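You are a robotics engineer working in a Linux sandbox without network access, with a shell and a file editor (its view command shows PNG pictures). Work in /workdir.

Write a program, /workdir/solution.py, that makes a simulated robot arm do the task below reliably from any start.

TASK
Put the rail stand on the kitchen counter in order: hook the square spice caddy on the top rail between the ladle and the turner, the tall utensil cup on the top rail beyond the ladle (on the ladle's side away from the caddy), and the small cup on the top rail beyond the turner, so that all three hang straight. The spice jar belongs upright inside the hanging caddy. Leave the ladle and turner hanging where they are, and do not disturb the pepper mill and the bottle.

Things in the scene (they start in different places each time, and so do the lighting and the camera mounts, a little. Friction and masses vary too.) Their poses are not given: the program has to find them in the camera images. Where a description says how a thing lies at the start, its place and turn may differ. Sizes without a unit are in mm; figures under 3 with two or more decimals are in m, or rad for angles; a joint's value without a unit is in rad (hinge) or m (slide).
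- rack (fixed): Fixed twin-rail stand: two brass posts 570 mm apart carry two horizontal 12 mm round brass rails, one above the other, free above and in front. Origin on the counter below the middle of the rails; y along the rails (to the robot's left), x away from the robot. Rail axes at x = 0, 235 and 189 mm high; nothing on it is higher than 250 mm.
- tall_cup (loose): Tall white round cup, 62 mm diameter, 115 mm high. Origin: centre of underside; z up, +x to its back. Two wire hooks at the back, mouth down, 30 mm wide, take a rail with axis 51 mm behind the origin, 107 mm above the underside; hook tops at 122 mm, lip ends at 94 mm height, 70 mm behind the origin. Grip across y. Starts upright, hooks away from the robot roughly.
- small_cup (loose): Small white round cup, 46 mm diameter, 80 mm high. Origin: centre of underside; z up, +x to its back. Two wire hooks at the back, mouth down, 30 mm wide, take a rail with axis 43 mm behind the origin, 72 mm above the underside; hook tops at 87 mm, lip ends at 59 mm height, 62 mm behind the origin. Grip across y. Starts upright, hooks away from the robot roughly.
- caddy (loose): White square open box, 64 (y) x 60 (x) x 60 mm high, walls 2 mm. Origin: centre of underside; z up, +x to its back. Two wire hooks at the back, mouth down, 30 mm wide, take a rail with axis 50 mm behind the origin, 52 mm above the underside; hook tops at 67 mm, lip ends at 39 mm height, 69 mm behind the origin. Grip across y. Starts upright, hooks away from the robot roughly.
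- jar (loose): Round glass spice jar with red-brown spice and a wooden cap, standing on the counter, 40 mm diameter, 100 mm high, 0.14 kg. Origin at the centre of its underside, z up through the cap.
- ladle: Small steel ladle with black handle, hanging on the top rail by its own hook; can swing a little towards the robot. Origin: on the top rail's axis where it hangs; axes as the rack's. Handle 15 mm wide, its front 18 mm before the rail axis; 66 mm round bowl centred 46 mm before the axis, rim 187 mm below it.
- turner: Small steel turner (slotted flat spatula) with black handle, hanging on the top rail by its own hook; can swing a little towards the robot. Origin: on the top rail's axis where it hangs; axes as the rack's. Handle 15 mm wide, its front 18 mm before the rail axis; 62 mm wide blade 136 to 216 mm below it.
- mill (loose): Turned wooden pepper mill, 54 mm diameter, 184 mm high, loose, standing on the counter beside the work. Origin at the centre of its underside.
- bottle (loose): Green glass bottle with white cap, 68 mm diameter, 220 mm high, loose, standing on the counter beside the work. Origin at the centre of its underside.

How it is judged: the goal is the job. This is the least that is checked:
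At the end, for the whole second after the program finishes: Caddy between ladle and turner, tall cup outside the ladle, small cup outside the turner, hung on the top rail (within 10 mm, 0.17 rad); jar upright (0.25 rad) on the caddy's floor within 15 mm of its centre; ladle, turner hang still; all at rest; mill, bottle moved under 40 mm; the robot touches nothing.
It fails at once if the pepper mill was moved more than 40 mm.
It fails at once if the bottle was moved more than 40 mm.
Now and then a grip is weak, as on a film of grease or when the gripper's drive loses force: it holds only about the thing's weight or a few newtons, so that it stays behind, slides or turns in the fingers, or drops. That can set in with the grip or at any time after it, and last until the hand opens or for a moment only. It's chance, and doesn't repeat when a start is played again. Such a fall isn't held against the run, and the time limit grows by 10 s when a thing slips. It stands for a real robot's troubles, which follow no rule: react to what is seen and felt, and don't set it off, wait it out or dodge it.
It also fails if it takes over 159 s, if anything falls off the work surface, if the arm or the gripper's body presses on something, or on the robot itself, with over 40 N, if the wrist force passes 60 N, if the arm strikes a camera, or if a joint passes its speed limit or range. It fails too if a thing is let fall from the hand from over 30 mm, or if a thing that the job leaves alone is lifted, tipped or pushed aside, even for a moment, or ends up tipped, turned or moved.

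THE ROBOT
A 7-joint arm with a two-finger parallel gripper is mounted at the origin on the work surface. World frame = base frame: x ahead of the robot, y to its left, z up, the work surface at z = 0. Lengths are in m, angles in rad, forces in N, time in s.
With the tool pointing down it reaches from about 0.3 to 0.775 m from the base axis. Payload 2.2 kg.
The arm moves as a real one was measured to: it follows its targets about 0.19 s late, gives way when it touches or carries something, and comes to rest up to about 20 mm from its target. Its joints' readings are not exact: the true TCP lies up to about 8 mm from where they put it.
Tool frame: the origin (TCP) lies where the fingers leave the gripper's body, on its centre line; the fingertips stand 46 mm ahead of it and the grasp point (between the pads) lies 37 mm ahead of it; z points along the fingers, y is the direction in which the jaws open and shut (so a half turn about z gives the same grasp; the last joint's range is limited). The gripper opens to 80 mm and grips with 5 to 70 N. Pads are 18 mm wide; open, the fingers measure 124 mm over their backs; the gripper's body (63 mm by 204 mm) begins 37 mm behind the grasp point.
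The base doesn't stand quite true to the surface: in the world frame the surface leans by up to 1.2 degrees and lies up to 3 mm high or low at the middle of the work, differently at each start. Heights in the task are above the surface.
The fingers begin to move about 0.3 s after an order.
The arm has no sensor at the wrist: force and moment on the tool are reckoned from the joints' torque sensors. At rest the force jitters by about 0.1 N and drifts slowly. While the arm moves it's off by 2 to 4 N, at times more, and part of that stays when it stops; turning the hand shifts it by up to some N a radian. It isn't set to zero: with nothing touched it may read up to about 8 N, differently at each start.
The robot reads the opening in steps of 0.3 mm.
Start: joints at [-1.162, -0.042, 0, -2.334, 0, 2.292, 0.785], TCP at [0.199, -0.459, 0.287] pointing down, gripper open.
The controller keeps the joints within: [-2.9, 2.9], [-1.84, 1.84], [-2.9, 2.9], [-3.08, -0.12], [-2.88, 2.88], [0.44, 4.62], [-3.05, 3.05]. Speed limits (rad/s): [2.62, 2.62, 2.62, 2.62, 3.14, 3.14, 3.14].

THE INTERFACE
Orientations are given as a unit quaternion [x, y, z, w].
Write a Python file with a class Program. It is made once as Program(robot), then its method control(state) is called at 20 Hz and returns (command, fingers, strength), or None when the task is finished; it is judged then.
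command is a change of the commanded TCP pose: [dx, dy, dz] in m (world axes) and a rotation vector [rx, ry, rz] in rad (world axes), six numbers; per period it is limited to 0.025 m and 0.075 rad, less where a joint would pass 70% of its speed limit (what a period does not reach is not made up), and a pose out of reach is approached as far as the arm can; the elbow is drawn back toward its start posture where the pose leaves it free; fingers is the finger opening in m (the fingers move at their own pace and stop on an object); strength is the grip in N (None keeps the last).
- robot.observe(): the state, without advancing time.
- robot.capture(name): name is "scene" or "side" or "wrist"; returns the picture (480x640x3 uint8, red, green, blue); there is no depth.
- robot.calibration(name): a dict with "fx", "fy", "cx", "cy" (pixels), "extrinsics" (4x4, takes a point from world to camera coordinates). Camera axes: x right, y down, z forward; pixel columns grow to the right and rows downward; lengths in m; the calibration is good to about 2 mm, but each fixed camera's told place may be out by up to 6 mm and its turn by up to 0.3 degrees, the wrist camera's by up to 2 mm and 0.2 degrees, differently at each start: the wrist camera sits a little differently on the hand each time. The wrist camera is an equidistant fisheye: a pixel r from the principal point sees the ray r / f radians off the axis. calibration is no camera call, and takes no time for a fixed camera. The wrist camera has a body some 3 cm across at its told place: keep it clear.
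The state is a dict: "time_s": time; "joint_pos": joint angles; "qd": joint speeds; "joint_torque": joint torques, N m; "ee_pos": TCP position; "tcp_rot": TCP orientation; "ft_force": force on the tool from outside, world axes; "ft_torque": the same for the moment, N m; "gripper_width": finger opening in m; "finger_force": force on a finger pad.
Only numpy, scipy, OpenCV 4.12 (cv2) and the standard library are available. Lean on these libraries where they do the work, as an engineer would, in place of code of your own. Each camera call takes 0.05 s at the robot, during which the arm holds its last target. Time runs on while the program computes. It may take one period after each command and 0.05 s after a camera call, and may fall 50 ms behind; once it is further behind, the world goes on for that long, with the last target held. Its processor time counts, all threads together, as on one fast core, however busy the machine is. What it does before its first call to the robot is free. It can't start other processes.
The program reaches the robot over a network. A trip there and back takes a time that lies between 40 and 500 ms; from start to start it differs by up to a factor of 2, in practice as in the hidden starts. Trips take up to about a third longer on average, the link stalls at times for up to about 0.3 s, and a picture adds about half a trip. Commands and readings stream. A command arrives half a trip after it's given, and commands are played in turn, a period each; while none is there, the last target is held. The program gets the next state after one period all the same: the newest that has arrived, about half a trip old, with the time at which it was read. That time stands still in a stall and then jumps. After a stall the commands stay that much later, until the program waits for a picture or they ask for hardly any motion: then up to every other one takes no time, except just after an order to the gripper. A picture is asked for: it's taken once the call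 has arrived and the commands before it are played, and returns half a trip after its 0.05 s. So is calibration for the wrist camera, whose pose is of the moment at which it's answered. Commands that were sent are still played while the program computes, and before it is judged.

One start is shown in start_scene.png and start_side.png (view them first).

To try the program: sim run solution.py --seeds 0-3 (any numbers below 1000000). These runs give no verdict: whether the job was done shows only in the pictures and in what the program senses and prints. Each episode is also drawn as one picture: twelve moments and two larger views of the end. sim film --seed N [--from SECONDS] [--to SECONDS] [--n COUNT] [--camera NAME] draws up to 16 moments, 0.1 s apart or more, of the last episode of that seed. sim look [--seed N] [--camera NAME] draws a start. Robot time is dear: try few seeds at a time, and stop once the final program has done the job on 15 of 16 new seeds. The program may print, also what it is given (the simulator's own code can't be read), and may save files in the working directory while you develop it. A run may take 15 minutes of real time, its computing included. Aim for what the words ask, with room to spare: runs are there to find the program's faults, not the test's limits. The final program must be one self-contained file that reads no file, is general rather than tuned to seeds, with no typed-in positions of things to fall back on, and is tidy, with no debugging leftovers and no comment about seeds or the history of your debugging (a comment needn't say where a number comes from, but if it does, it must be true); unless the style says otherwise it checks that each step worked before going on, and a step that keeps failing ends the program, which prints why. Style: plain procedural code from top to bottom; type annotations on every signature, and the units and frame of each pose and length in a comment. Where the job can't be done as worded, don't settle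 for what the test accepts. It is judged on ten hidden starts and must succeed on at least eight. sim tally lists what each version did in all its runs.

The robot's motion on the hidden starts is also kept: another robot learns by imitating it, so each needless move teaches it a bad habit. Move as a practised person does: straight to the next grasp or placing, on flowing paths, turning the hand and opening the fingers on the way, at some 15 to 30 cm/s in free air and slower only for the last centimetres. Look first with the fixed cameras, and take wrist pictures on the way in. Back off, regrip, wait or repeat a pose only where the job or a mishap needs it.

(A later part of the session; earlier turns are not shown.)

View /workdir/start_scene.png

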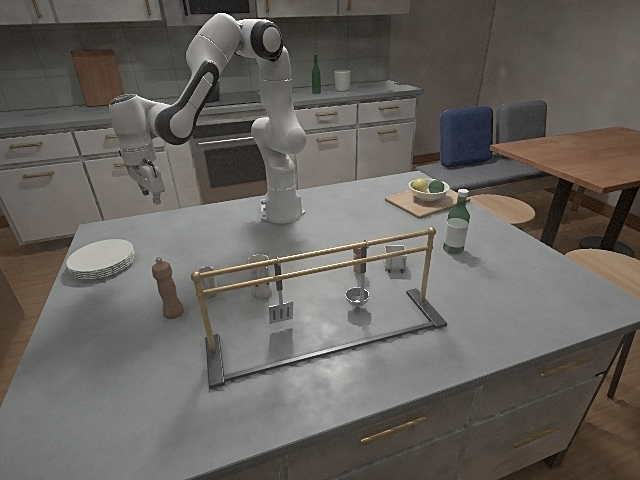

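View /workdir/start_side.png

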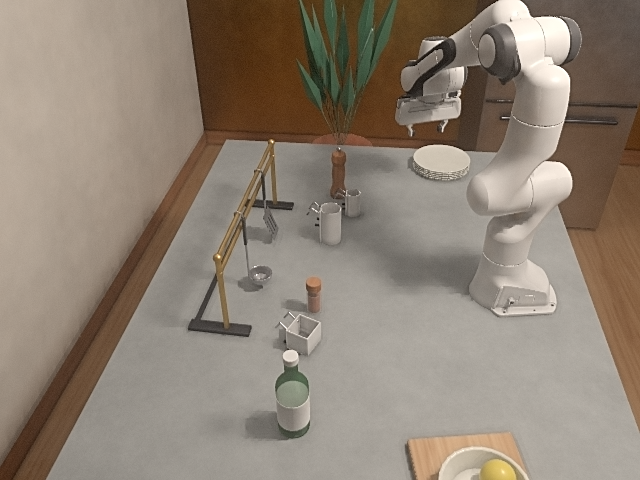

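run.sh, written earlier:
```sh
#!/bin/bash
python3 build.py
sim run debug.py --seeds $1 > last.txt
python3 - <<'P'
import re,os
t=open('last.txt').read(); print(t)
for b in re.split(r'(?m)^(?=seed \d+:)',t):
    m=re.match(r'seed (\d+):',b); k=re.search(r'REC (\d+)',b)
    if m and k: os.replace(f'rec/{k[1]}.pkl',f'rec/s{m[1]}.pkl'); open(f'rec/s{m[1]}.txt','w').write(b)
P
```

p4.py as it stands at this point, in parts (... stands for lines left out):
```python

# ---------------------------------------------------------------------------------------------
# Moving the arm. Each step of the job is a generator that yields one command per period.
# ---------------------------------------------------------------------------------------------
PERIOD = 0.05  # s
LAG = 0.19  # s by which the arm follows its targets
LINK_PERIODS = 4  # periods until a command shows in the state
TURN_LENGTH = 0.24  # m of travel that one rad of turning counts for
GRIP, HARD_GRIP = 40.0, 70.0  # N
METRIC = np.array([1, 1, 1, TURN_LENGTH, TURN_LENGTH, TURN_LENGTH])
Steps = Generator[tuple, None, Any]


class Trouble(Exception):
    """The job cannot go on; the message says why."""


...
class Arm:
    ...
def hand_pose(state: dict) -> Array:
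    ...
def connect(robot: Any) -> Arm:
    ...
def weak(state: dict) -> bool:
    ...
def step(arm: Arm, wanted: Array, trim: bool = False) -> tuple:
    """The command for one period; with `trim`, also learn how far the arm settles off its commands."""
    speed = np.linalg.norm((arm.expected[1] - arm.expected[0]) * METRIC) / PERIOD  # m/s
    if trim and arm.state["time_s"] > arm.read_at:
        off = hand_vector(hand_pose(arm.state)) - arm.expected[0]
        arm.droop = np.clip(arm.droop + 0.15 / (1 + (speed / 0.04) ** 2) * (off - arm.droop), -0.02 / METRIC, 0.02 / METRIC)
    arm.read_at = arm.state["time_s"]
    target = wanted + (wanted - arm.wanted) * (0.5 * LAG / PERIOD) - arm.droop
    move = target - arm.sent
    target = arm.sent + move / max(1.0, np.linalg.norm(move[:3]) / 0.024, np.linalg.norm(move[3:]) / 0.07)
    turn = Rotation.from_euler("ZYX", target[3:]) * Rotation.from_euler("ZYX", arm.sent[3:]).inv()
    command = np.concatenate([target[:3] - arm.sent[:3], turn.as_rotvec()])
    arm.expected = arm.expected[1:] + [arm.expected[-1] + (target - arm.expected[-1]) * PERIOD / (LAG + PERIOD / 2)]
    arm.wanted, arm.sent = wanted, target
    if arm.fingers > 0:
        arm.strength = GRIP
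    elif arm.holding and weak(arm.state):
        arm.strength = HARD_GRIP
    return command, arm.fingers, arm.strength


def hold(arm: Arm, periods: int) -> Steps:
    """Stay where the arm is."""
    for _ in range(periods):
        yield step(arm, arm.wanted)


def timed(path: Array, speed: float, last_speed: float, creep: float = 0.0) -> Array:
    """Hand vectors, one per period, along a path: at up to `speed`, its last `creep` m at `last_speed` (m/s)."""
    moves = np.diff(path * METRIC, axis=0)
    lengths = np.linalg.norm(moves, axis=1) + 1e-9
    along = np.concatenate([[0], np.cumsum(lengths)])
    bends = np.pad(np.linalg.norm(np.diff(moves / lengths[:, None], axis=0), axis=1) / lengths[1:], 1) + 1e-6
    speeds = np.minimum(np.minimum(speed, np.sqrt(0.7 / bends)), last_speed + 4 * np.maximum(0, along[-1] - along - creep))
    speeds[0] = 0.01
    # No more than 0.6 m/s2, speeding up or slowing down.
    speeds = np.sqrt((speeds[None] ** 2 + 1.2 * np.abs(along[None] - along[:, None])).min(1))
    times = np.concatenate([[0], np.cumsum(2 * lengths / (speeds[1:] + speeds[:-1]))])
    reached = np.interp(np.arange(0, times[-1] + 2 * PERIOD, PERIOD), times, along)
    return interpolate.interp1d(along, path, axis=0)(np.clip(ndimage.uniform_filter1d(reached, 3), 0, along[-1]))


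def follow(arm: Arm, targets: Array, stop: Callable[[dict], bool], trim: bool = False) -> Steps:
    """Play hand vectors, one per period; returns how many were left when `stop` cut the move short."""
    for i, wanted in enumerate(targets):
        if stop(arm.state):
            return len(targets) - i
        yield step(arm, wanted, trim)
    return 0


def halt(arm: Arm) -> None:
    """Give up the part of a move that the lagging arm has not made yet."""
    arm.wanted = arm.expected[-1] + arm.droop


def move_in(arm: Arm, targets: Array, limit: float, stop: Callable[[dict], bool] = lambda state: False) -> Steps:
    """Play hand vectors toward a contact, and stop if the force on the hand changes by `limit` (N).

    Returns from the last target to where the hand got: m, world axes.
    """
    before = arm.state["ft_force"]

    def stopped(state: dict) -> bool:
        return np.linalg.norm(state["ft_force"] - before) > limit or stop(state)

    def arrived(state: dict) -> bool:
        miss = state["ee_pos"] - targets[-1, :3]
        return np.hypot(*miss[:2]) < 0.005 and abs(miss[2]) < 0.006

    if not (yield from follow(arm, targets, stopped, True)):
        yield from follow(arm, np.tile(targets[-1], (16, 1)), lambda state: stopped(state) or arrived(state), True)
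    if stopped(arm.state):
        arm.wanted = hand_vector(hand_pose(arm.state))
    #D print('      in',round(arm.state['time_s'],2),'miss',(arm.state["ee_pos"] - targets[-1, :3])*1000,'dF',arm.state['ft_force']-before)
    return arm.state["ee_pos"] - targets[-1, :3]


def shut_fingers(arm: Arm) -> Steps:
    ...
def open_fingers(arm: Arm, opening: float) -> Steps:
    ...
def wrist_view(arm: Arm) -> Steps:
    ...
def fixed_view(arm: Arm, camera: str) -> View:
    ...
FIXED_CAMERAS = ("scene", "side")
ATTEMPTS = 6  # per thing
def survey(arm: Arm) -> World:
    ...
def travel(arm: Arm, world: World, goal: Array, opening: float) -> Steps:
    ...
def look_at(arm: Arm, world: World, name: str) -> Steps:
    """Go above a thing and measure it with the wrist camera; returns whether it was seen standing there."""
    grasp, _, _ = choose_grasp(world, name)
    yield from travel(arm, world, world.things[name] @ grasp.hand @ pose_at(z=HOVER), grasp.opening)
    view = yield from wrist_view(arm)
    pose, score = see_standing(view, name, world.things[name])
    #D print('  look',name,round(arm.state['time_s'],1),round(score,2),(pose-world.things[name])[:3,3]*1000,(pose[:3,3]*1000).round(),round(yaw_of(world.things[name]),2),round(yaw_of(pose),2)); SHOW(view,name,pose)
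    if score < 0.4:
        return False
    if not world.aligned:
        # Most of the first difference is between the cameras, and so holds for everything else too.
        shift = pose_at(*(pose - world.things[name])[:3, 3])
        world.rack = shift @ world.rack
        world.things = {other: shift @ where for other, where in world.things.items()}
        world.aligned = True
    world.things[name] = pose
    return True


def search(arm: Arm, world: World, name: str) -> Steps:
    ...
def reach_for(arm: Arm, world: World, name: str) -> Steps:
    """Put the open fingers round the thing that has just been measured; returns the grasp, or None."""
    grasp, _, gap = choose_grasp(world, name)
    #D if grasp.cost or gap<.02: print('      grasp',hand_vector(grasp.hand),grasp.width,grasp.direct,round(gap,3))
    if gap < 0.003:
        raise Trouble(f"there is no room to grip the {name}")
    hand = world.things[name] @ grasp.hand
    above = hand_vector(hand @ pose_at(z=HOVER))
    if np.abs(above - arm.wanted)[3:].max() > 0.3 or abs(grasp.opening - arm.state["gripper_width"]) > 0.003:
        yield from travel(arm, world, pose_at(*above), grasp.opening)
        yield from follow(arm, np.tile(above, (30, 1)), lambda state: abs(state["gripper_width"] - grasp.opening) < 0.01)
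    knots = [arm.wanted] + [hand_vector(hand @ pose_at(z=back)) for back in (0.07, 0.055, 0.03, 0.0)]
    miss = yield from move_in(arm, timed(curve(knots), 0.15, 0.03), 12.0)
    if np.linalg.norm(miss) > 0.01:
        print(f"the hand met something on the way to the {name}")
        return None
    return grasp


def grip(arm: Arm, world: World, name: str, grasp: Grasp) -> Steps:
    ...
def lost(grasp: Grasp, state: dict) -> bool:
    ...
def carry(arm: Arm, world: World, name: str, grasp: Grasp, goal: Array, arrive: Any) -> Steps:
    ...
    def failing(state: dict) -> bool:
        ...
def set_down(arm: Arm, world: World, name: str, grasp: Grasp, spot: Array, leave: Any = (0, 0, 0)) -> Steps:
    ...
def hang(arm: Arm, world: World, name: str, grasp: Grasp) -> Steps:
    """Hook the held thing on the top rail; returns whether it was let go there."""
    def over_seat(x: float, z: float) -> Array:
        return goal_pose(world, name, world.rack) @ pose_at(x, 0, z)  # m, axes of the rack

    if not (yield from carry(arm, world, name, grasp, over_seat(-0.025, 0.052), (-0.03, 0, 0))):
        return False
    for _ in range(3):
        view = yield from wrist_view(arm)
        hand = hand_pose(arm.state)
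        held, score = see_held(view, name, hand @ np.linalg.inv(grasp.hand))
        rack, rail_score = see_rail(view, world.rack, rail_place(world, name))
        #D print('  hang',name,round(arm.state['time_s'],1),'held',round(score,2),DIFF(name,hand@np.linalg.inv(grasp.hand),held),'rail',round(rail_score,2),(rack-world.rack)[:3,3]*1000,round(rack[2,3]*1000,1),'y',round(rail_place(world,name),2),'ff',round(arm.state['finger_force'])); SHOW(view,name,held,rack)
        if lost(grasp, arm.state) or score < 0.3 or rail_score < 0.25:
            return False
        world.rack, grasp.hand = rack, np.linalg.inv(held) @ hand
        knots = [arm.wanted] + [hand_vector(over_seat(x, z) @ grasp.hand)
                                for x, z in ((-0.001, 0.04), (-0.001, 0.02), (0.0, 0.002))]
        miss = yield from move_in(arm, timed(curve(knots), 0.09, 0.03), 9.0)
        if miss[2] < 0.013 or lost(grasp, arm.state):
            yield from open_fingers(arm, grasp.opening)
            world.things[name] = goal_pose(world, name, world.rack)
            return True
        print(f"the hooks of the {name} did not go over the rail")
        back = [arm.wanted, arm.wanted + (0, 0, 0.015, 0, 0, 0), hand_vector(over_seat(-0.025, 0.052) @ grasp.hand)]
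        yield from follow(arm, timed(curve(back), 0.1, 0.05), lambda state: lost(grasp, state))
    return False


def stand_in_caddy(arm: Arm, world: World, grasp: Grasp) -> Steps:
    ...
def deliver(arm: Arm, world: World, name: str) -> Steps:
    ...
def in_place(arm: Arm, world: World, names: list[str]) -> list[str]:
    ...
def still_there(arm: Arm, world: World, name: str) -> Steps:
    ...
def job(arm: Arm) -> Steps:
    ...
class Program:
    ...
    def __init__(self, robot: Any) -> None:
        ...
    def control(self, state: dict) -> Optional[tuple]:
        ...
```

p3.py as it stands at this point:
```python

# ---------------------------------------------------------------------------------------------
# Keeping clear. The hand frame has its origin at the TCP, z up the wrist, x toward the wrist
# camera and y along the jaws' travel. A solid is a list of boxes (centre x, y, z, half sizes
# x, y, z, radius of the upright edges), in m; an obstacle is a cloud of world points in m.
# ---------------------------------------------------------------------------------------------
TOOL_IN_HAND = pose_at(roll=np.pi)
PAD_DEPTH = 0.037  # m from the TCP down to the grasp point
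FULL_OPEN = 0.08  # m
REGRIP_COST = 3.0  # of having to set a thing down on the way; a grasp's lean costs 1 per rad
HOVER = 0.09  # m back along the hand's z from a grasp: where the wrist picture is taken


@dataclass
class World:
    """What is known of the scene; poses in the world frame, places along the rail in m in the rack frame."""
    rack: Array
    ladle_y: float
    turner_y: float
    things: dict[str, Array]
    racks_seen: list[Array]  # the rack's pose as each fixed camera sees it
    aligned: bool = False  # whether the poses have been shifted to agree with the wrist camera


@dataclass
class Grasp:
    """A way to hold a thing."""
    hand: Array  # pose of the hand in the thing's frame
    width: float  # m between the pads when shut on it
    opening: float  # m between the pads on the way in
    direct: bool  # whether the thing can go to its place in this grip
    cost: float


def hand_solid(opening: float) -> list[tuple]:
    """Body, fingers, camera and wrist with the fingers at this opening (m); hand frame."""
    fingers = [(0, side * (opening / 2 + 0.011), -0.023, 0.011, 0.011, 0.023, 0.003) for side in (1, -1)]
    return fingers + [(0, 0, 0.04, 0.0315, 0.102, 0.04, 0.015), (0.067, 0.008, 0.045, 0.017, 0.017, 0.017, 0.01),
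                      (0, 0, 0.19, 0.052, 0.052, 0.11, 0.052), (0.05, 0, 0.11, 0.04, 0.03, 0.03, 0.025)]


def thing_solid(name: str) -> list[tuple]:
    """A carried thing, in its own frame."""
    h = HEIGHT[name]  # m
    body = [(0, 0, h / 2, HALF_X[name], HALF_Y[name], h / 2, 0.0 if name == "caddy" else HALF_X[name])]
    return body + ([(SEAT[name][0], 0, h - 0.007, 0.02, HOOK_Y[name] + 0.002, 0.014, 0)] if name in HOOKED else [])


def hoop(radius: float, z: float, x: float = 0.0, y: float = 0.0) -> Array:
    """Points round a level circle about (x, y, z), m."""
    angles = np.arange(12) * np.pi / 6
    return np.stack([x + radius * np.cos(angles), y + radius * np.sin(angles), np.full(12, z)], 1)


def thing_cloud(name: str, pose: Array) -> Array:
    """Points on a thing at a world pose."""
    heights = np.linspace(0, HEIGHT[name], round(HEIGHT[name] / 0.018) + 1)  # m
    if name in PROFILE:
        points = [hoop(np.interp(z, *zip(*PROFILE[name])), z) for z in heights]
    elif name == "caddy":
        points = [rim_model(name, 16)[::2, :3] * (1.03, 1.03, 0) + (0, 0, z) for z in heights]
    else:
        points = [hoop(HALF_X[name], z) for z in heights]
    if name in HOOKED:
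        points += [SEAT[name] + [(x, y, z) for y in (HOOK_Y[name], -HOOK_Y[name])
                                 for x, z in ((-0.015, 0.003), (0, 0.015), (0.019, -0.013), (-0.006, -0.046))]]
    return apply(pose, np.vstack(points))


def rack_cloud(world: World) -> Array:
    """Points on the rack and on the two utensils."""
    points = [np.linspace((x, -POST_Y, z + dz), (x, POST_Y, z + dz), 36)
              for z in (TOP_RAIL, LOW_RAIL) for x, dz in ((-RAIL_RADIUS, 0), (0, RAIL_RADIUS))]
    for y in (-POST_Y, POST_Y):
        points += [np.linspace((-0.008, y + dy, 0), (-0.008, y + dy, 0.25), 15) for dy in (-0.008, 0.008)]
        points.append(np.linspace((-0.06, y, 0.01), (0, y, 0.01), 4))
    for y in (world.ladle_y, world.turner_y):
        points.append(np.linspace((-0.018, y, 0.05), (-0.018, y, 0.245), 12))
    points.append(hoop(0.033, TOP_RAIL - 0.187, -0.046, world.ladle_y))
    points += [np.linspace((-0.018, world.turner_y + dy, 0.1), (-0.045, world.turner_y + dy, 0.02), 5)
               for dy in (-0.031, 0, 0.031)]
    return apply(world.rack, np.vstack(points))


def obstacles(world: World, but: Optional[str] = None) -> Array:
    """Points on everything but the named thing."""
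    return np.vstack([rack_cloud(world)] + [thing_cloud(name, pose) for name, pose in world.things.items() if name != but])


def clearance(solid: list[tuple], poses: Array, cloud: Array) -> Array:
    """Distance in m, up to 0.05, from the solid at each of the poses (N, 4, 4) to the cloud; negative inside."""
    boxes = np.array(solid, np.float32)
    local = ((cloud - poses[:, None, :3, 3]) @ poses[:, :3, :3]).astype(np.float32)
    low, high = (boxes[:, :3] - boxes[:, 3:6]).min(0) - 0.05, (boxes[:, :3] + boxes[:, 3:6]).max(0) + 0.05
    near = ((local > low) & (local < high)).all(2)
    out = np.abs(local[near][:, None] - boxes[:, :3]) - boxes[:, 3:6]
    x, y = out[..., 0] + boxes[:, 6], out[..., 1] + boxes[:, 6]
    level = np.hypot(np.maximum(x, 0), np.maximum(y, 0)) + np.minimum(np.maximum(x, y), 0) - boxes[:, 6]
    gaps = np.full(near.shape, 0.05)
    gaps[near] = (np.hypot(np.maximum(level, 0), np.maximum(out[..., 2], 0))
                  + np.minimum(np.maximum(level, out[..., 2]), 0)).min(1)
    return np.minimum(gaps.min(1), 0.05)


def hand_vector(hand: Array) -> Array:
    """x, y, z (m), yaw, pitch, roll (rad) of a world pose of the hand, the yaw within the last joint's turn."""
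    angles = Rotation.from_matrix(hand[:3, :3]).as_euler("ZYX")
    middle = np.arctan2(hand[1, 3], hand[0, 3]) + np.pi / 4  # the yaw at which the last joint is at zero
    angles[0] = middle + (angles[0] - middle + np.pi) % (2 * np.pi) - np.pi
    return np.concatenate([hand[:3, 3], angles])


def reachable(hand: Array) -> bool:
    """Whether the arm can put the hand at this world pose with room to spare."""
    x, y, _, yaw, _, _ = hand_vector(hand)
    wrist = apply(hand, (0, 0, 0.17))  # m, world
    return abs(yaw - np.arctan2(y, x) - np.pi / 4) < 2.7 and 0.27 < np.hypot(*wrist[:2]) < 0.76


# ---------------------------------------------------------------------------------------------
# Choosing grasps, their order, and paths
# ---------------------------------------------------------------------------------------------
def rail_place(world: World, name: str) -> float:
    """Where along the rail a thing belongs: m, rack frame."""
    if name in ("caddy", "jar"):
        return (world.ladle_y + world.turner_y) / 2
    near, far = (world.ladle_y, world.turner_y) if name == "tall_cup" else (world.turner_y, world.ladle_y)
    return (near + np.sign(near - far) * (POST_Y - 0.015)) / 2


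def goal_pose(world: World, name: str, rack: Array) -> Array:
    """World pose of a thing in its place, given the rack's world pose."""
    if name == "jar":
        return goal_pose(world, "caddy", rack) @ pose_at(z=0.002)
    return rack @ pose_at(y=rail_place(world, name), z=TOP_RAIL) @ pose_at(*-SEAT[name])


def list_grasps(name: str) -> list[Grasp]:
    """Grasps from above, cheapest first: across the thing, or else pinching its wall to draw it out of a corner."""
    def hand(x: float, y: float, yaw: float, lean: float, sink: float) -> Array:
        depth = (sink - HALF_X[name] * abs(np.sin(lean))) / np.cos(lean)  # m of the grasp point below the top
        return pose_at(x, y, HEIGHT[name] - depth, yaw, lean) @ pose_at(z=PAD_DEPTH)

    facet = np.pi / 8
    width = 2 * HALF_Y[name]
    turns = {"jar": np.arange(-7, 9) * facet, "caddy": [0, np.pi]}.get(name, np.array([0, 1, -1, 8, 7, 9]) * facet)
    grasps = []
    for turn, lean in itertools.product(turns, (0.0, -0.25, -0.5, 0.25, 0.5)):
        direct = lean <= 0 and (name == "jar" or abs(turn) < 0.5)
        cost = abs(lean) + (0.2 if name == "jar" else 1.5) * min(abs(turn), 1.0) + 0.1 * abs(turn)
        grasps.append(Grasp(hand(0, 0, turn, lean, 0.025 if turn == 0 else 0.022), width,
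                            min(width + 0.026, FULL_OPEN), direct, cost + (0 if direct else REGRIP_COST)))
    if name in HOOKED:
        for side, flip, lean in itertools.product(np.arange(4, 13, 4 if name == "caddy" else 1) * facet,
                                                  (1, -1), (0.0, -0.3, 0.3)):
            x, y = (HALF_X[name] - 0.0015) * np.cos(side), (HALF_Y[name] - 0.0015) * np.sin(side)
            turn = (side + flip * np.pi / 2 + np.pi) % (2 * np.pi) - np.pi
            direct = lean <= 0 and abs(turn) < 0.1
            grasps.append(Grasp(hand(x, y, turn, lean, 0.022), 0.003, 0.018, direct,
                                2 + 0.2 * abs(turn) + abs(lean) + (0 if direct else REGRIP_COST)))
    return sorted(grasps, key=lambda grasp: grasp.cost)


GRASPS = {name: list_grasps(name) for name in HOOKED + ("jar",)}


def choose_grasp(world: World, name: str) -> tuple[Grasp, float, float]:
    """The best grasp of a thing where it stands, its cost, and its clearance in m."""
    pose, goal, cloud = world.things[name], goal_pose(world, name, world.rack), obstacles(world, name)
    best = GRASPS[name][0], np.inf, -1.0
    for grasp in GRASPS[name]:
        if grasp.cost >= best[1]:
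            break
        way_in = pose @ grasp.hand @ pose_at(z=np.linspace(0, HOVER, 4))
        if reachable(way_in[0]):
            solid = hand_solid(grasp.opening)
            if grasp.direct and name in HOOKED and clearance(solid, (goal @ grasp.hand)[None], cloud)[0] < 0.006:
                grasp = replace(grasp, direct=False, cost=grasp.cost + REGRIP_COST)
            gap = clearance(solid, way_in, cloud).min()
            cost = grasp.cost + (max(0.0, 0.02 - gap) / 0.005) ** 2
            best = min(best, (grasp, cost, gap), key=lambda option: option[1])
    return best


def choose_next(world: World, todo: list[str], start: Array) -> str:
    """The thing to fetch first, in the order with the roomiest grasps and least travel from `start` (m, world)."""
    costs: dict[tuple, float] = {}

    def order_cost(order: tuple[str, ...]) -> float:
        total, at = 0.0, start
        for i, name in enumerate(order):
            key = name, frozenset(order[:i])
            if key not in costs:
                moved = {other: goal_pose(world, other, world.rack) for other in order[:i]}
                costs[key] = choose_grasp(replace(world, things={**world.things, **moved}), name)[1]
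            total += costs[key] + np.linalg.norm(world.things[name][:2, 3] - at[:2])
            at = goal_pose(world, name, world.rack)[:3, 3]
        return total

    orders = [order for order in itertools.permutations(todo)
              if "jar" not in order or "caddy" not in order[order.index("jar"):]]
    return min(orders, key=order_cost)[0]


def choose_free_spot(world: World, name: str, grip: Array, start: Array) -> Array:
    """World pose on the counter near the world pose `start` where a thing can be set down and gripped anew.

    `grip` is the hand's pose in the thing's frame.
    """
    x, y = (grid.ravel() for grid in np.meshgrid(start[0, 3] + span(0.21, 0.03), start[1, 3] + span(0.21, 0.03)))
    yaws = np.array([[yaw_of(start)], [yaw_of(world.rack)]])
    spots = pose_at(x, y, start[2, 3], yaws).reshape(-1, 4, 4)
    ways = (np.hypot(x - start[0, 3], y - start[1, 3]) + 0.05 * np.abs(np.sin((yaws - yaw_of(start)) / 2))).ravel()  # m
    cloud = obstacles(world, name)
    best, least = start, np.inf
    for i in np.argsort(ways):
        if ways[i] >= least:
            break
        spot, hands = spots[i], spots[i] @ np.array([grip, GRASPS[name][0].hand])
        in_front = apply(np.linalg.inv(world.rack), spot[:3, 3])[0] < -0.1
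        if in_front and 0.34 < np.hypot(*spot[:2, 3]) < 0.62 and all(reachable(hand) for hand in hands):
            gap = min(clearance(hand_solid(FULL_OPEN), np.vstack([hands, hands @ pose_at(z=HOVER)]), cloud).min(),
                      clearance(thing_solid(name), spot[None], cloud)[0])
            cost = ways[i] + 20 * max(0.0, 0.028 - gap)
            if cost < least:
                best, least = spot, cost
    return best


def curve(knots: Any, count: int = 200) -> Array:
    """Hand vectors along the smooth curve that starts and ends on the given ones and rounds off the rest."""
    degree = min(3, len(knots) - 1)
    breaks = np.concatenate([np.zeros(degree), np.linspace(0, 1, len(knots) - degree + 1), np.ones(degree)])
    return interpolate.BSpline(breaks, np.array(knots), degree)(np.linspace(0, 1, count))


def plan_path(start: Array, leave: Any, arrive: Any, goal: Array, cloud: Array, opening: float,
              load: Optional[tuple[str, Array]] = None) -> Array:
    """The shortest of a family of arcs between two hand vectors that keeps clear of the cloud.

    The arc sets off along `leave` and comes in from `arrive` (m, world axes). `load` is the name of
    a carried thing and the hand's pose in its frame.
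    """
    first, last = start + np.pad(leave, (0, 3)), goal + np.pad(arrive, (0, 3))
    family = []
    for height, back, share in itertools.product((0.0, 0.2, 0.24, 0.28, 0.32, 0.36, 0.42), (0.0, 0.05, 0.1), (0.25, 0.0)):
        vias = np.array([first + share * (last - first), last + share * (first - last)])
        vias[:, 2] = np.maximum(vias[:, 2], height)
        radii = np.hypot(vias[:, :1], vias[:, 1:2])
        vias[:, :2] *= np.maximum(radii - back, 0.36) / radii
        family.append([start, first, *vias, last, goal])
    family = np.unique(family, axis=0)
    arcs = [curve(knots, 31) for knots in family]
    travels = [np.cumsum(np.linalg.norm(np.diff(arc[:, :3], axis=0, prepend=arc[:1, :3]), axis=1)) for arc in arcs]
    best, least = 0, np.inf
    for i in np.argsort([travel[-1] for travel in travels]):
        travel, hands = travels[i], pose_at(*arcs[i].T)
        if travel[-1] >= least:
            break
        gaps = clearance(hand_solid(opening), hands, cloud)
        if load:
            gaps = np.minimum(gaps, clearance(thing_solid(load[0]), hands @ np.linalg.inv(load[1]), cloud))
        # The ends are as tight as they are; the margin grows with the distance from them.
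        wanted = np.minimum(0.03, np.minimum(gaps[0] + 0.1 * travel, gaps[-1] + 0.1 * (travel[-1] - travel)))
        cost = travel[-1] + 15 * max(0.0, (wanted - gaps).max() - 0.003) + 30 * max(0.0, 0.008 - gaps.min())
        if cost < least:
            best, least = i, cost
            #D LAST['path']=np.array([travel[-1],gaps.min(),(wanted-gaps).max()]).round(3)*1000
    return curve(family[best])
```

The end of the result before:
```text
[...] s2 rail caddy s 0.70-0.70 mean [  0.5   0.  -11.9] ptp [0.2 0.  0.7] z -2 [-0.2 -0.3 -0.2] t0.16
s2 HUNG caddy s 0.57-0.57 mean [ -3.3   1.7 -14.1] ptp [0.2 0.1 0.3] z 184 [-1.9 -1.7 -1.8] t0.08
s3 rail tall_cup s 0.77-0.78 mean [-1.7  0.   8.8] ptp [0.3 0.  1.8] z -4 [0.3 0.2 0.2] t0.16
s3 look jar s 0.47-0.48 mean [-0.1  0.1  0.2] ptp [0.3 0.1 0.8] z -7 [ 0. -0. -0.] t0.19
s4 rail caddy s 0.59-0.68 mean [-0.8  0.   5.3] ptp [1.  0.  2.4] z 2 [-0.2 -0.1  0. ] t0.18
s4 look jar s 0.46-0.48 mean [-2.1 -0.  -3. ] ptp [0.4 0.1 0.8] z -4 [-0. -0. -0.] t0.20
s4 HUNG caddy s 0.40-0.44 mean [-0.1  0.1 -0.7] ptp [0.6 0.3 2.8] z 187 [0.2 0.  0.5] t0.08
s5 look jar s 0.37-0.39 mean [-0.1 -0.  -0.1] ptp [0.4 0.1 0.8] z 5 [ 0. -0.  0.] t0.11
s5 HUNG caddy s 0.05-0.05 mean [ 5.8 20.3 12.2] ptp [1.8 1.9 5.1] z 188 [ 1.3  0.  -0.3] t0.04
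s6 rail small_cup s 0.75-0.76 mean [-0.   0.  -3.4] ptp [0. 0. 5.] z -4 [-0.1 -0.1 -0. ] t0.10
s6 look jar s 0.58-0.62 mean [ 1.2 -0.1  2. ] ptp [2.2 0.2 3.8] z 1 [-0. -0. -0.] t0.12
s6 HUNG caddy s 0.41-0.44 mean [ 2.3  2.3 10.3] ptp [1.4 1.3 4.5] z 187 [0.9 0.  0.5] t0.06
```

```bash
cd /workdir; python3 - <<'E'
s=open('p4.py').read()
def rep(a,b):
    global s
    assert a in s,a
    s=s.replace(a,b)
rep("(0.5 * LAG / PERIOD)","(0.35 * LAG / PERIOD)")
a=s.index('def timed(');b=s.index('def follow(')
timed=s[a:b]; s=s[:a]+s[b:]
rep('''PERIOD = 0.05  # s
''','')
rep('''TURN_LENGTH = 0.24  # m of travel that one rad of turning counts for
''','')
rep('''METRIC = np.array([1, 1, 1, TURN_LENGTH, TURN_LENGTH, TURN_LENGTH])
''','')
rep('''limit: float, stop: Callable[[dict], bool] = lambda state: False) -> Steps:
    """Play hand vectors toward a contact, and stop if the force on the hand changes by `limit` (N).

    Returns''','''limit: float, stop: Callable[[dict], bool] = lambda state: False,
            shut: bool = False) -> Steps:
    """Play hand vectors toward a contact, and stop if the force on the hand changes by `limit` (N).

    With `shut` the slow fingers are ordered shut while the arm catches up.
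    Returns''')
rep('''    if not (yield from follow(arm, targets, stopped, True)):
''','''    if not (yield from follow(arm, targets, stopped, True)):
        arm.fingers = 0.0 if shut else arm.fingers
''')
rep("0.15, 0.03), 12.0)","0.15, 0.03), 12.0, shut=True)")
rep('''        print(f"the hand met something on the way to the {name}")
''','''        print(f"the hand met something on the way to the {name}")
        arm.fingers = grasp.opening
''')
rep("if score < 0.4:\n        return False","if score < 0.28:\n        return False")
rep('''    def over_seat(x: float, z: float) -> Array:
        return goal_pose(world, name, world.rack) @ pose_at(x, 0, z)  # m, axes of the rack

    if not (yield from carry(arm, world, name, grasp, over_seat(-0.025, 0.052), (-0.03, 0, 0))):''','''    before_rail = pose_at(-0.025, 0, 0.052)  # from the hanging pose; thing's frame
    if not (yield from carry(arm, world, name, grasp, goal_pose(world, name, world.rack) @ before_rail, (-0.03, 0, 0))):''')
rep('''        world.rack, grasp.hand = rack, np.linalg.inv(held) @ hand
        knots = [arm.wanted] + [hand_vector(over_seat(x, z) @ grasp.hand)
''','''        goal, grasp.hand = goal_pose(world, name, rack), np.linalg.inv(held) @ hand
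        world.rack = pose_at(*(goal - goal_pose(world, name, world.rack))[:3, 3]) @ world.rack
        knots = [arm.wanted] + [hand_vector(goal @ pose_at(x, 0, z) @ grasp.hand)
''')
rep('''            world.things[name] = goal_pose(world, name, world.rack)
            return True''','''            world.things[name] = goal
            return True''')
rep("hand_vector(over_seat(-0.025, 0.052) @ grasp.hand)]","hand_vector(goal @ before_rail @ grasp.hand)]")
open('p4.py','w').write(s)
s=open('p3.py').read()
rep('def plan_path(',timed+'def plan_path(')
rep('''def rail_place''','''PERIOD = 0.05  # s between commands
TURN_LENGTH = 0.24  # m of travel that one rad of turning counts for
METRIC = np.array([1, 1, 1, TURN_LENGTH, TURN_LENGTH, TURN_LENGTH])  # makes all parts of a hand vector m


def rail_place''')
a=s.index('    arcs = [curve(knots, 31)');b=s.index('        gaps = clearance(hand_solid(opening), hands')
s=s[:a]+'''    seconds = [len(timed(curve(knots, 60), 0.28, 0.05)) * PERIOD for knots in family]
    best, least = 0, np.inf
    for i in np.argsort(seconds):
        if seconds[i] >= least:
            break
        hands = pose_at(*curve(family[i], 31).T)
        travel = np.cumsum(np.linalg.norm(np.diff(hands[:, :3, 3], axis=0, prepend=start[None, :3]), axis=1))  # m
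'''+s[b:]
rep("cost = travel[-1] + 15 * max(0.0, (wanted - gaps).max() - 0.003) + 30 * max(0.0, 0.008 - gaps.min())","cost = seconds[i] + 80 * max(0.0, (wanted - gaps).max() - 0.003) + 150 * max(0.0, 0.008 - gaps.min())")
rep("The shortest of a family","The quickest of a family")
rep("vias[:, :2] *= np.maximum(radii - back, 0.36) / radii","vias[:, :2] *= np.maximum(radii - back, 0.33) / radii")
open('p3.py','w').write(s)
E
./run.sh 100-107 | grep -v "gripped\|   in \|REC\|printed\|drawn"
```

```text
seed 100: ran (42.32 s, 3.09 s of it while the program computed)
  peaks (forces smoothed over 0.04 s; joint_speed as a share of its limit): {'wrist_N': 7.05, 'joint_speed': 0.51}
      look tall_cup 5.3 0.71 [  3.44 -11.79   1.  ] [ 477. -250.    1.] 0.66 0.72
      hang tall_cup 10.6 held 0.72 [ 2.3  0.1  1.1 30.7 22.3] rail 0.7 [ 4.33 -0.33 -2.12] -3.8 y 0.19 ff 40
      look small_cup 14.8 0.79 [ 0.21  4.44 -2.37] [512.  65.  -1.] 0.48 0.49
      check ['tall_cup'] [0.4]
      hang small_cup 19.3 held 0.58 [ 1.3  0.5  2.6 23.3 10.5] rail 0.69 [-6.17  0.5   0.54] -3.3 y -0.19 ff 40
      look caddy 23.1 0.81 [1.3  3.05 0.69] [525. -99.   2.] 0.58 0.6
      check ['small_cup'] [0.38]
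          grasp [-0.01  0.    0.08  6.28 -0.25  0.  ] 0.064 True 0.026
      hang caddy 27.7 held 0.67 [-0.6 -0.3  0.   3.  13.5] rail 0.68 [2.21 0.01 2.02] -1.3 y -0.0 ff 40
      look jar 31.9 0.49 [-5.35 13.75  1.87] [361. 290.  -3.] 0.0 0.0
      check ['caddy'] [0.4]
          held scores [0.47, 0.43, 0.38]
      jar 37.2 held 0.47 [-0.5  0.1  3.  -0.   0. ] caddy 0.61 [-0.47 -4.1   3.74] ff 40
      check ['tall_cup', 'small_cup', 'caddy', 'jar'] [0.33 0.23 0.21 0.29]
    all three hang on the rail, and the jar stands in the caddy
seed 101: ran (52.25 s, 2.9 s of it while the program computed)
  peaks (forces smoothed over 0.04 s; joint_speed as a share of its limit): {'wrist_N': 15.85, 'joint_speed': 0.72}
      look tall_cup 4.7 0.71 [-5.51 -8.24  0.07] [ 498. -345.    2.] -0.18 -0.13
          held scores [0.69, 0.66, 0.29]
      hang tall_cup 8.8 held 0.69 [  2.1   0.9   3.1   0.6 -17.1] rail 0.73 [-0.95  0.21 -7.61] -6.5 y -0.19 ff 40
      look small_cup 13.1 0.8 [ 6.15  5.95 -3.23] [461.  -7.  -3.] 0.6 0.64
      check ['tall_cup'] [0.37]
          grasp [-0.01  0.    0.1   6.28 -0.25  0.  ] 0.046 True 0.046
      hang small_cup 18.3 held 0.51 [ 1.3 -3.1  0.3 64.7 -1.5] rail 0.76 [ 8.2   0.29 -5.83] -12.4 y 0.19 ff 40
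      look caddy 22.1 0.76 [10.99 10.59 -0.12] [488. 182.  -1.] -0.15 -0.09
      check ['small_cup'] [0.37]
          grasp [-0.01  0.    0.08  6.28 -0.25  0.  ] 0.064 True 0.018
          carry [292.  18.   0.]
      hang caddy 26.6 held 0.63 [ -3.    0.1  -1.2  -4.9 -26.5] rail 0.82 [-0.03  0.02 -0.52] -12.9 y -0.0 ff 40
      look jar 32.6 0.56 [11.28 14.98 -2.18] [546.  88.  -1.] 0.0 0.0
      check ['caddy'] [0.35]
          grasp [-0.02  0.01  0.12  2.75  0.5   0.  ] 0.04 False 0.024
          set down 36.23 [ 0.46  0.15 -0.  ] [142.  24.   1.] 39.98795807361603
      look jar 42.1 0.45 [-10.99  -0.51 -11.05] [445. 148. -12.] 0.0 0.0
      jar 46.6 held 0.35 [2.5 0.  0.4 0.  0. ] caddy 0.35 [-8.11 -9.21 -1.69] ff 40
      check ['tall_cup', 'small_cup', 'caddy', 'jar'] [0.37 0.39 0.28 0.36]
    all three hang on the rail, and the jar stands in the caddy
seed 102: ran (44.08 s, 2.74 s of it while the program computed)
  peaks (forces smoothed over 0.04 s; joint_speed as a share of its limit): {'wrist_N': 7.95, 'joint_speed': 0.69}
      look small_cup 4.7 0.71 [ 0.04 -1.94 -8.3 ] [ 394. -289.   -7.] 0.66 0.67
          held scores [0.52, 0.55, 0.37]
      hang small_cup 10.2 held 0.52 [ 2.1 -0.8 -2.2 16.1 33.2] rail 0.83 [11.22 -0.4  -0.01] -7.9 y 0.19 ff 40
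      look caddy 14.2 0.79 [5.8  5.2  3.93] [470.  48.  -2.] 0.2 0.27
      check ['small_cup'] [0.42]
      hang caddy 18.6 held 0.65 [ -0.9   0.7  -0.6 -12.1  -8.4] rail 0.84 [-2.42  0.03  0.99] -6.9 y -0.0 ff 40
      look jar 22.5 0.53 [ 7.76  4.65 -2.52] [ 550. -106.   -8.] 0.0 0.0
      check ['caddy'] [0.41]
          grasp [-0.01 -0.01  0.12  0.79 -0.5  -0.  ] 0.04 True 0.025
          held scores [0.47, 0.42, 0.0]
      jar 28.7 held 0.47 [ -3.7  -0.5 -21.    0.    0. ] caddy 0.47 [ 1.85 -3.7   0.  ] ff 40
      look tall_cup 33.3 0.78 [6.92 8.93 4.81] [413. 319.   1.] 0.72 0.75
      check ['jar'] [0.41]
          held scores [0.74, 0.58, 0.31]
      hang tall_cup 39.1 held 0.74 [ -1.    1.2  -1.2   5.1 -18.8] rail 0.78 [-5.52  0.06  1.11] -5.7 y -0.19 ff 40
      check ['tall_cup', 'small_cup', 'caddy', 'jar'] [0.43 0.43 0.31 0.38]
    all three hang on the rail, and the jar stands in the caddy
seed 103: ran (59.1 s, 4.1 s of it while the program computed)
  peaks (forces smoothed over 0.04 s; joint_speed as a share of its limit): {'wrist_N': 7.12, 'joint_speed': 0.7}
      look caddy 5.4 0.47 [  0.15 -13.95  -2.79] [ 401. -395.  -12.] 0.8 -2.28
      hang caddy 14.8 held 0.1 [  -1.6    0.4    2.9 -386.9   29.1] rail 0.76 [ 2.95  0.32 -2.64] -10.1 y -0.01 ff 38
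    the grip on the caddy is not to be trusted: setting it down
          set down 14.79 [ 0.38 -0.11 -0.01] [344.  32.  -2.] 38.24891841300996
      look caddy 19.8 0.52 [-10.71  -2.61   3.36] [ 366. -112.   -8.] 0.07 1.37
          grasp [0.   0.   0.07 0.   0.   0.  ] 0.064 True 0.015
          carry [366.  15.   4.]
      hang caddy 26.3 held 0.66 [  1.8  -1.1   5.2 -12.7   9.1] rail 0.74 [ 2.16  0.17 -0.32] -7.8 y -0.01 ff 40
      look tall_cup 30.0 0.77 [ 3.56 13.01  9.26] [ 505. -163.   -2.] 0.0 -0.02
      check ['caddy'] [0.37]
          grasp [-0.02  0.    0.14  6.28 -0.5   0.  ] 0.062 True 0.038
          held scores [0.52, 0.6, 0.46]
      hang tall_cup 34.9 held 0.6 [ -0.5  -2.1  -3.3  25.6 -95.7] rail 0.69 [8.58 0.64 1.74] -6.0 y 0.19 ff 40
      look jar 39.0 0.48 [ 2.69 19.48  6.55] [376. 195.  -9.] 0.0 0.0
      check ['tall_cup'] [0.37]
          held scores [0.46, 0.32, 0.36]
      jar 44.6 held 0.46 [ 1.  -0.6  4.6  0.   0. ] caddy 0.37 [-3.73 -4.01 -0.27] ff 40
      look small_cup 49.1 0.79 [ 6.87 14.23  6.51] [485.   5.  -4.] -0.48 -0.4
      check ['jar'] [0.42]
      hang small_cup 54.5 held 0.55 [ -0.4  -0.6   1.2 -38.8 -18.9] rail 0.63 [-10.42  -1.13   6.26] 0.2 y -0.19 ff 40
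      check ['tall_cup', 'small_cup', 'caddy', 'jar'] [0.48 0.38 0.32 0.43]
    all three hang on the rail, and the jar stands in the caddy
seed 104: ran (43.89 s, 3.19 s of it while the program computed)
  peaks (forces smoothed over 0.04 s; joint_speed as a share of its limit): {'wrist_N': 10.53, 'joint_speed': 0.53}
      look tall_cup 4.9 0.65 [ 4.63 -5.88  4.15] [ 433. -382.   -2.] -0.24 -0.28
          held scores [0.67, 0.71, 0.31]
      hang tall_cup 10.9 held 0.67 [ 0.1  1.2  0.1 -7.   7.8] rail 0.71 [ 7.32 -0.53  0.2 ] -2.3 y 0.19 ff 40
      look small_cup 15.1 0.85 [ 5.02 14.47  5.19] [438. 333.   4.] 0.84 0.86
      check ['tall_cup'] [0.36]
          held scores [0.61, 0.55, 0.42]
      hang small_cup 20.9 held 0.61 [ 1.1  1.3  2.1 -5.  -7.6] rail 0.76 [-6.49  0.41  0.67] -1.6 y -0.19 ff 40
      look caddy 25.2 0.65 [4.7  5.63 1.33] [494. -30.   1.] 0.61 0.63
      check ['small_cup'] [0.35]
          grasp [-0.01  0.    0.08  6.28 -0.25  0.  ] 0.064 True 0.024
      hang caddy 30.0 held 0.62 [ -1.7  -1.2   0.5  21.6 -13.4] rail 0.72 [ 2.1  -0.15 -0.42] -2.1 y 0.01 ff 40
      look jar 33.9 0.4 [ 1.87  7.88 -3.77] [485. 200.  -2.] 0.0 0.0
      check ['caddy'] [0.35]
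          held scores [0.42, 0.32, 0.35]
      jar 38.7 held 0.42 [0.3 0.  4.5 0.  0. ] caddy 0.47 [-1.73 -6.09 -0.09] ff 43
      check ['tall_cup', 'small_cup', 'caddy', 'jar'] [0.38 0.31 0.22 0.34]
    all three hang on the rail, and the jar stands in the caddy
seed 105: ran (44.82 s, 2.78 s of it while the program computed)
  peaks (forces smoothed over 0.04 s; joint_speed as a share of its limit): {'wrist_N': 8.99, 'joint_speed': 0.33}
      look tall_cup 5.6 0.81 [ 8.95 -8.   -3.64] [489. 105.   3.] -0.48 0.02
          held scores [0.63, 0.59, 0.26]
      hang tall_cup 10.7 held 0.63 [-0.6 -1.6  0.6  2.  -5.2] rail 0.8 [-0.78 -0.12  0.21] 1.6 y -0.19 ff 40
      look caddy 15.8 0.71 [2.62 0.8  4.94] [ 509. -359.    7.] -0.04 -0.06
      check ['tall_cup'] [0.36]
          held scores [0.63, 0.41, 0.53]
      hang caddy 21.4 held 0.63 [ -2.4  -1.9  -0.3  -4.4 -21.6] rail 0.84 [ 0.07  0.03 -1.12] 0.4 y -0.0 ff 40
      look jar 26.4 0.48 [ 2.44  2.5  -1.27] [ 457. -193.    2.] 0.0 0.0
      check ['caddy'] [0.4]
          held scores [0.44, 0.39, 0.21]
      jar 31.6 held 0.44 [-2.  -1.9 -0.1 -0.   0. ] caddy 0.61 [-0.12 -3.04  4.19] ff 40
      look small_cup 35.6 0.79 [0.98 5.87 0.48] [432. 239.   3.] -0.12 -0.01
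      check ['jar'] [0.36]
          held scores [0.53, 0.47, 0.46]
      hang small_cup 39.9 held 0.53 [-1.8 -2.1  1.3 33.1 -8.2] rail 0.76 [4.29 0.18 1.98] 2.4 y 0.19 ff 40
      check ['tall_cup', 'small_cup', 'caddy', 'jar'] [0.32 0.29 0.28 0.4 ]
    all three hang on the rail, and the jar stands in the caddy
seed 106: ran (63.14 s, 4.47 s of it while the program computed)
  peaks (forces smoothed over 0.04 s; joint_speed as a share of its limit): {'wrist_N': 26.95, 'joint_speed': 0.7}
      look small_cup 5.6 0.74 [ 5.75 -0.8  -1.82] [557.  -7.   3.] -0.36 -0.32
          grasp [-0.02 -0.01  0.1   0.39 -0.5   0.  ] 0.046 True 0.021
          held scores [0.75, 0.64, 0.56]
      hang small_cup 10.1 held 0.75 [ -1.3  -1.6  -1.8  45.9 -50.6] rail 0.57 [-4.79  2.09 -8.54] -4.9 y -0.2 ff 40
          travel [255.  -4.   0.]
      look tall_cup 13.8 0.55 [-3.94 -7.16 -2.52] [ 457. -332.   -3.] 0.42 0.5
      check ['small_cup'] [0.13]
      still there small_cup 0.3101962407430013 [-13.87  21.73   0.07]
    the small_cup is not in its place
    looking for the small_cup
      search small_cup 0.2719423532047692 [ 0.62  0.05 -0.  ]
      look small_cup 22.7 0.17 [ 21.11 -10.37  -8.04] [638.  41. -10.] -1.02 2.24
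    looking for the small_cup
      search small_cup 0.27428059222943646 [ 0.62  0.05 -0.  ]
      look small_cup 31.2 0.16 [ 21.14 -10.17  -8.25] [638.  41. -10.] -1.02 2.24
    looking for the small_cup
      search small_cup 0.27661795773926906 [ 0.62  0.05 -0.  ]
      look small_cup 39.9 0.16 [21.34 -9.95 -7.86] [638.  41.  -9.] -1.02 2.24
    looking for the small_cup
      search small_cup 0.2754689165774514 [ 0.62  0.05 -0.  ]
      look small_cup 48.6 0.16 [21.15 -9.31 -8.48] [638.  41. -10.] -1.02 2.24
    looking for the small_cup
      search small_cup 0.2718916155397892 [ 0.62  0.05 -0.  ]
      look small_cup 57.0 0.16 [ 21.24 -10.16  -7.94] [638.  41.  -9.] -1.02 2.24
    looking for the small_cup
      search small_cup 0.27629316300153733 [ 0.62  0.05 -0.  ]
    stopped: the small_cup is not in its place after 6 attempts
seed 107: ran (42.48 s, 3.94 s of it while the program computed)
  peaks (forces smoothed over 0.04 s; joint_speed as a share of its limit): {'wrist_N': 6.04, 'joint_speed': 0.39}
      look tall_cup 6.0 0.8 [-0.63 -2.9   5.24] [502. -89.  -1.] -0.48 -0.44
          held scores [0.68, 0.64, 0.39]
      hang tall_cup 9.9 held 0.68 [ 0.1  1.2  2.6 -7.2 -5. ] rail 0.69 [-4.6  -0.18 -1.85] -1.8 y -0.19 ff 40
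      look caddy 13.7 0.85 [-0.32  7.15  6.08] [ 457. -252.    3.] 0.11 0.16
      check ['tall_cup'] [0.34]
      hang caddy 18.2 held 0.69 [ 0.  -0.7  0.3 -1.2  9.8] rail 0.82 [ 1.13  0.13 -2.25] -4.1 y -0.0 ff 40
      look small_cup 22.7 0.84 [ 4.46  2.94 -2.61] [515. 319.  -4.] -0.06 0.03
      check ['caddy'] [0.45]
          held scores [0.59, 0.53, 0.43]
      hang small_cup 27.1 held 0.59 [1.5 0.3 4.2 1.1 7.1] rail 0.8 [4.29 0.21 0.48] -3.6 y 0.19 ff 40
      look jar 30.8 0.7 [ 4.55  4.92 -4.89] [441. 174.  -5.] 0.0 0.0
      check ['small_cup'] [0.33]
    the grip on the jar is not to be trusted: setting it down
          set down 33.09 [ 0.44  0.17 -0.  ] [  3.  50. -20.] 22.450840584933758
          held scores [0.5, 0.36, 0.43]
      jar 37.8 held 0.5 [-1.1 -1.6 -3.3 -0.   0. ] caddy 0.44 [-1.52 -2.16  0.23] ff 40
      check ['tall_cup', 'small_cup', 'caddy', 'jar'] [0.45 0.4  0.26 0.52]
    all three hang on the rail, and the jar stands in the caddy
8 run
```

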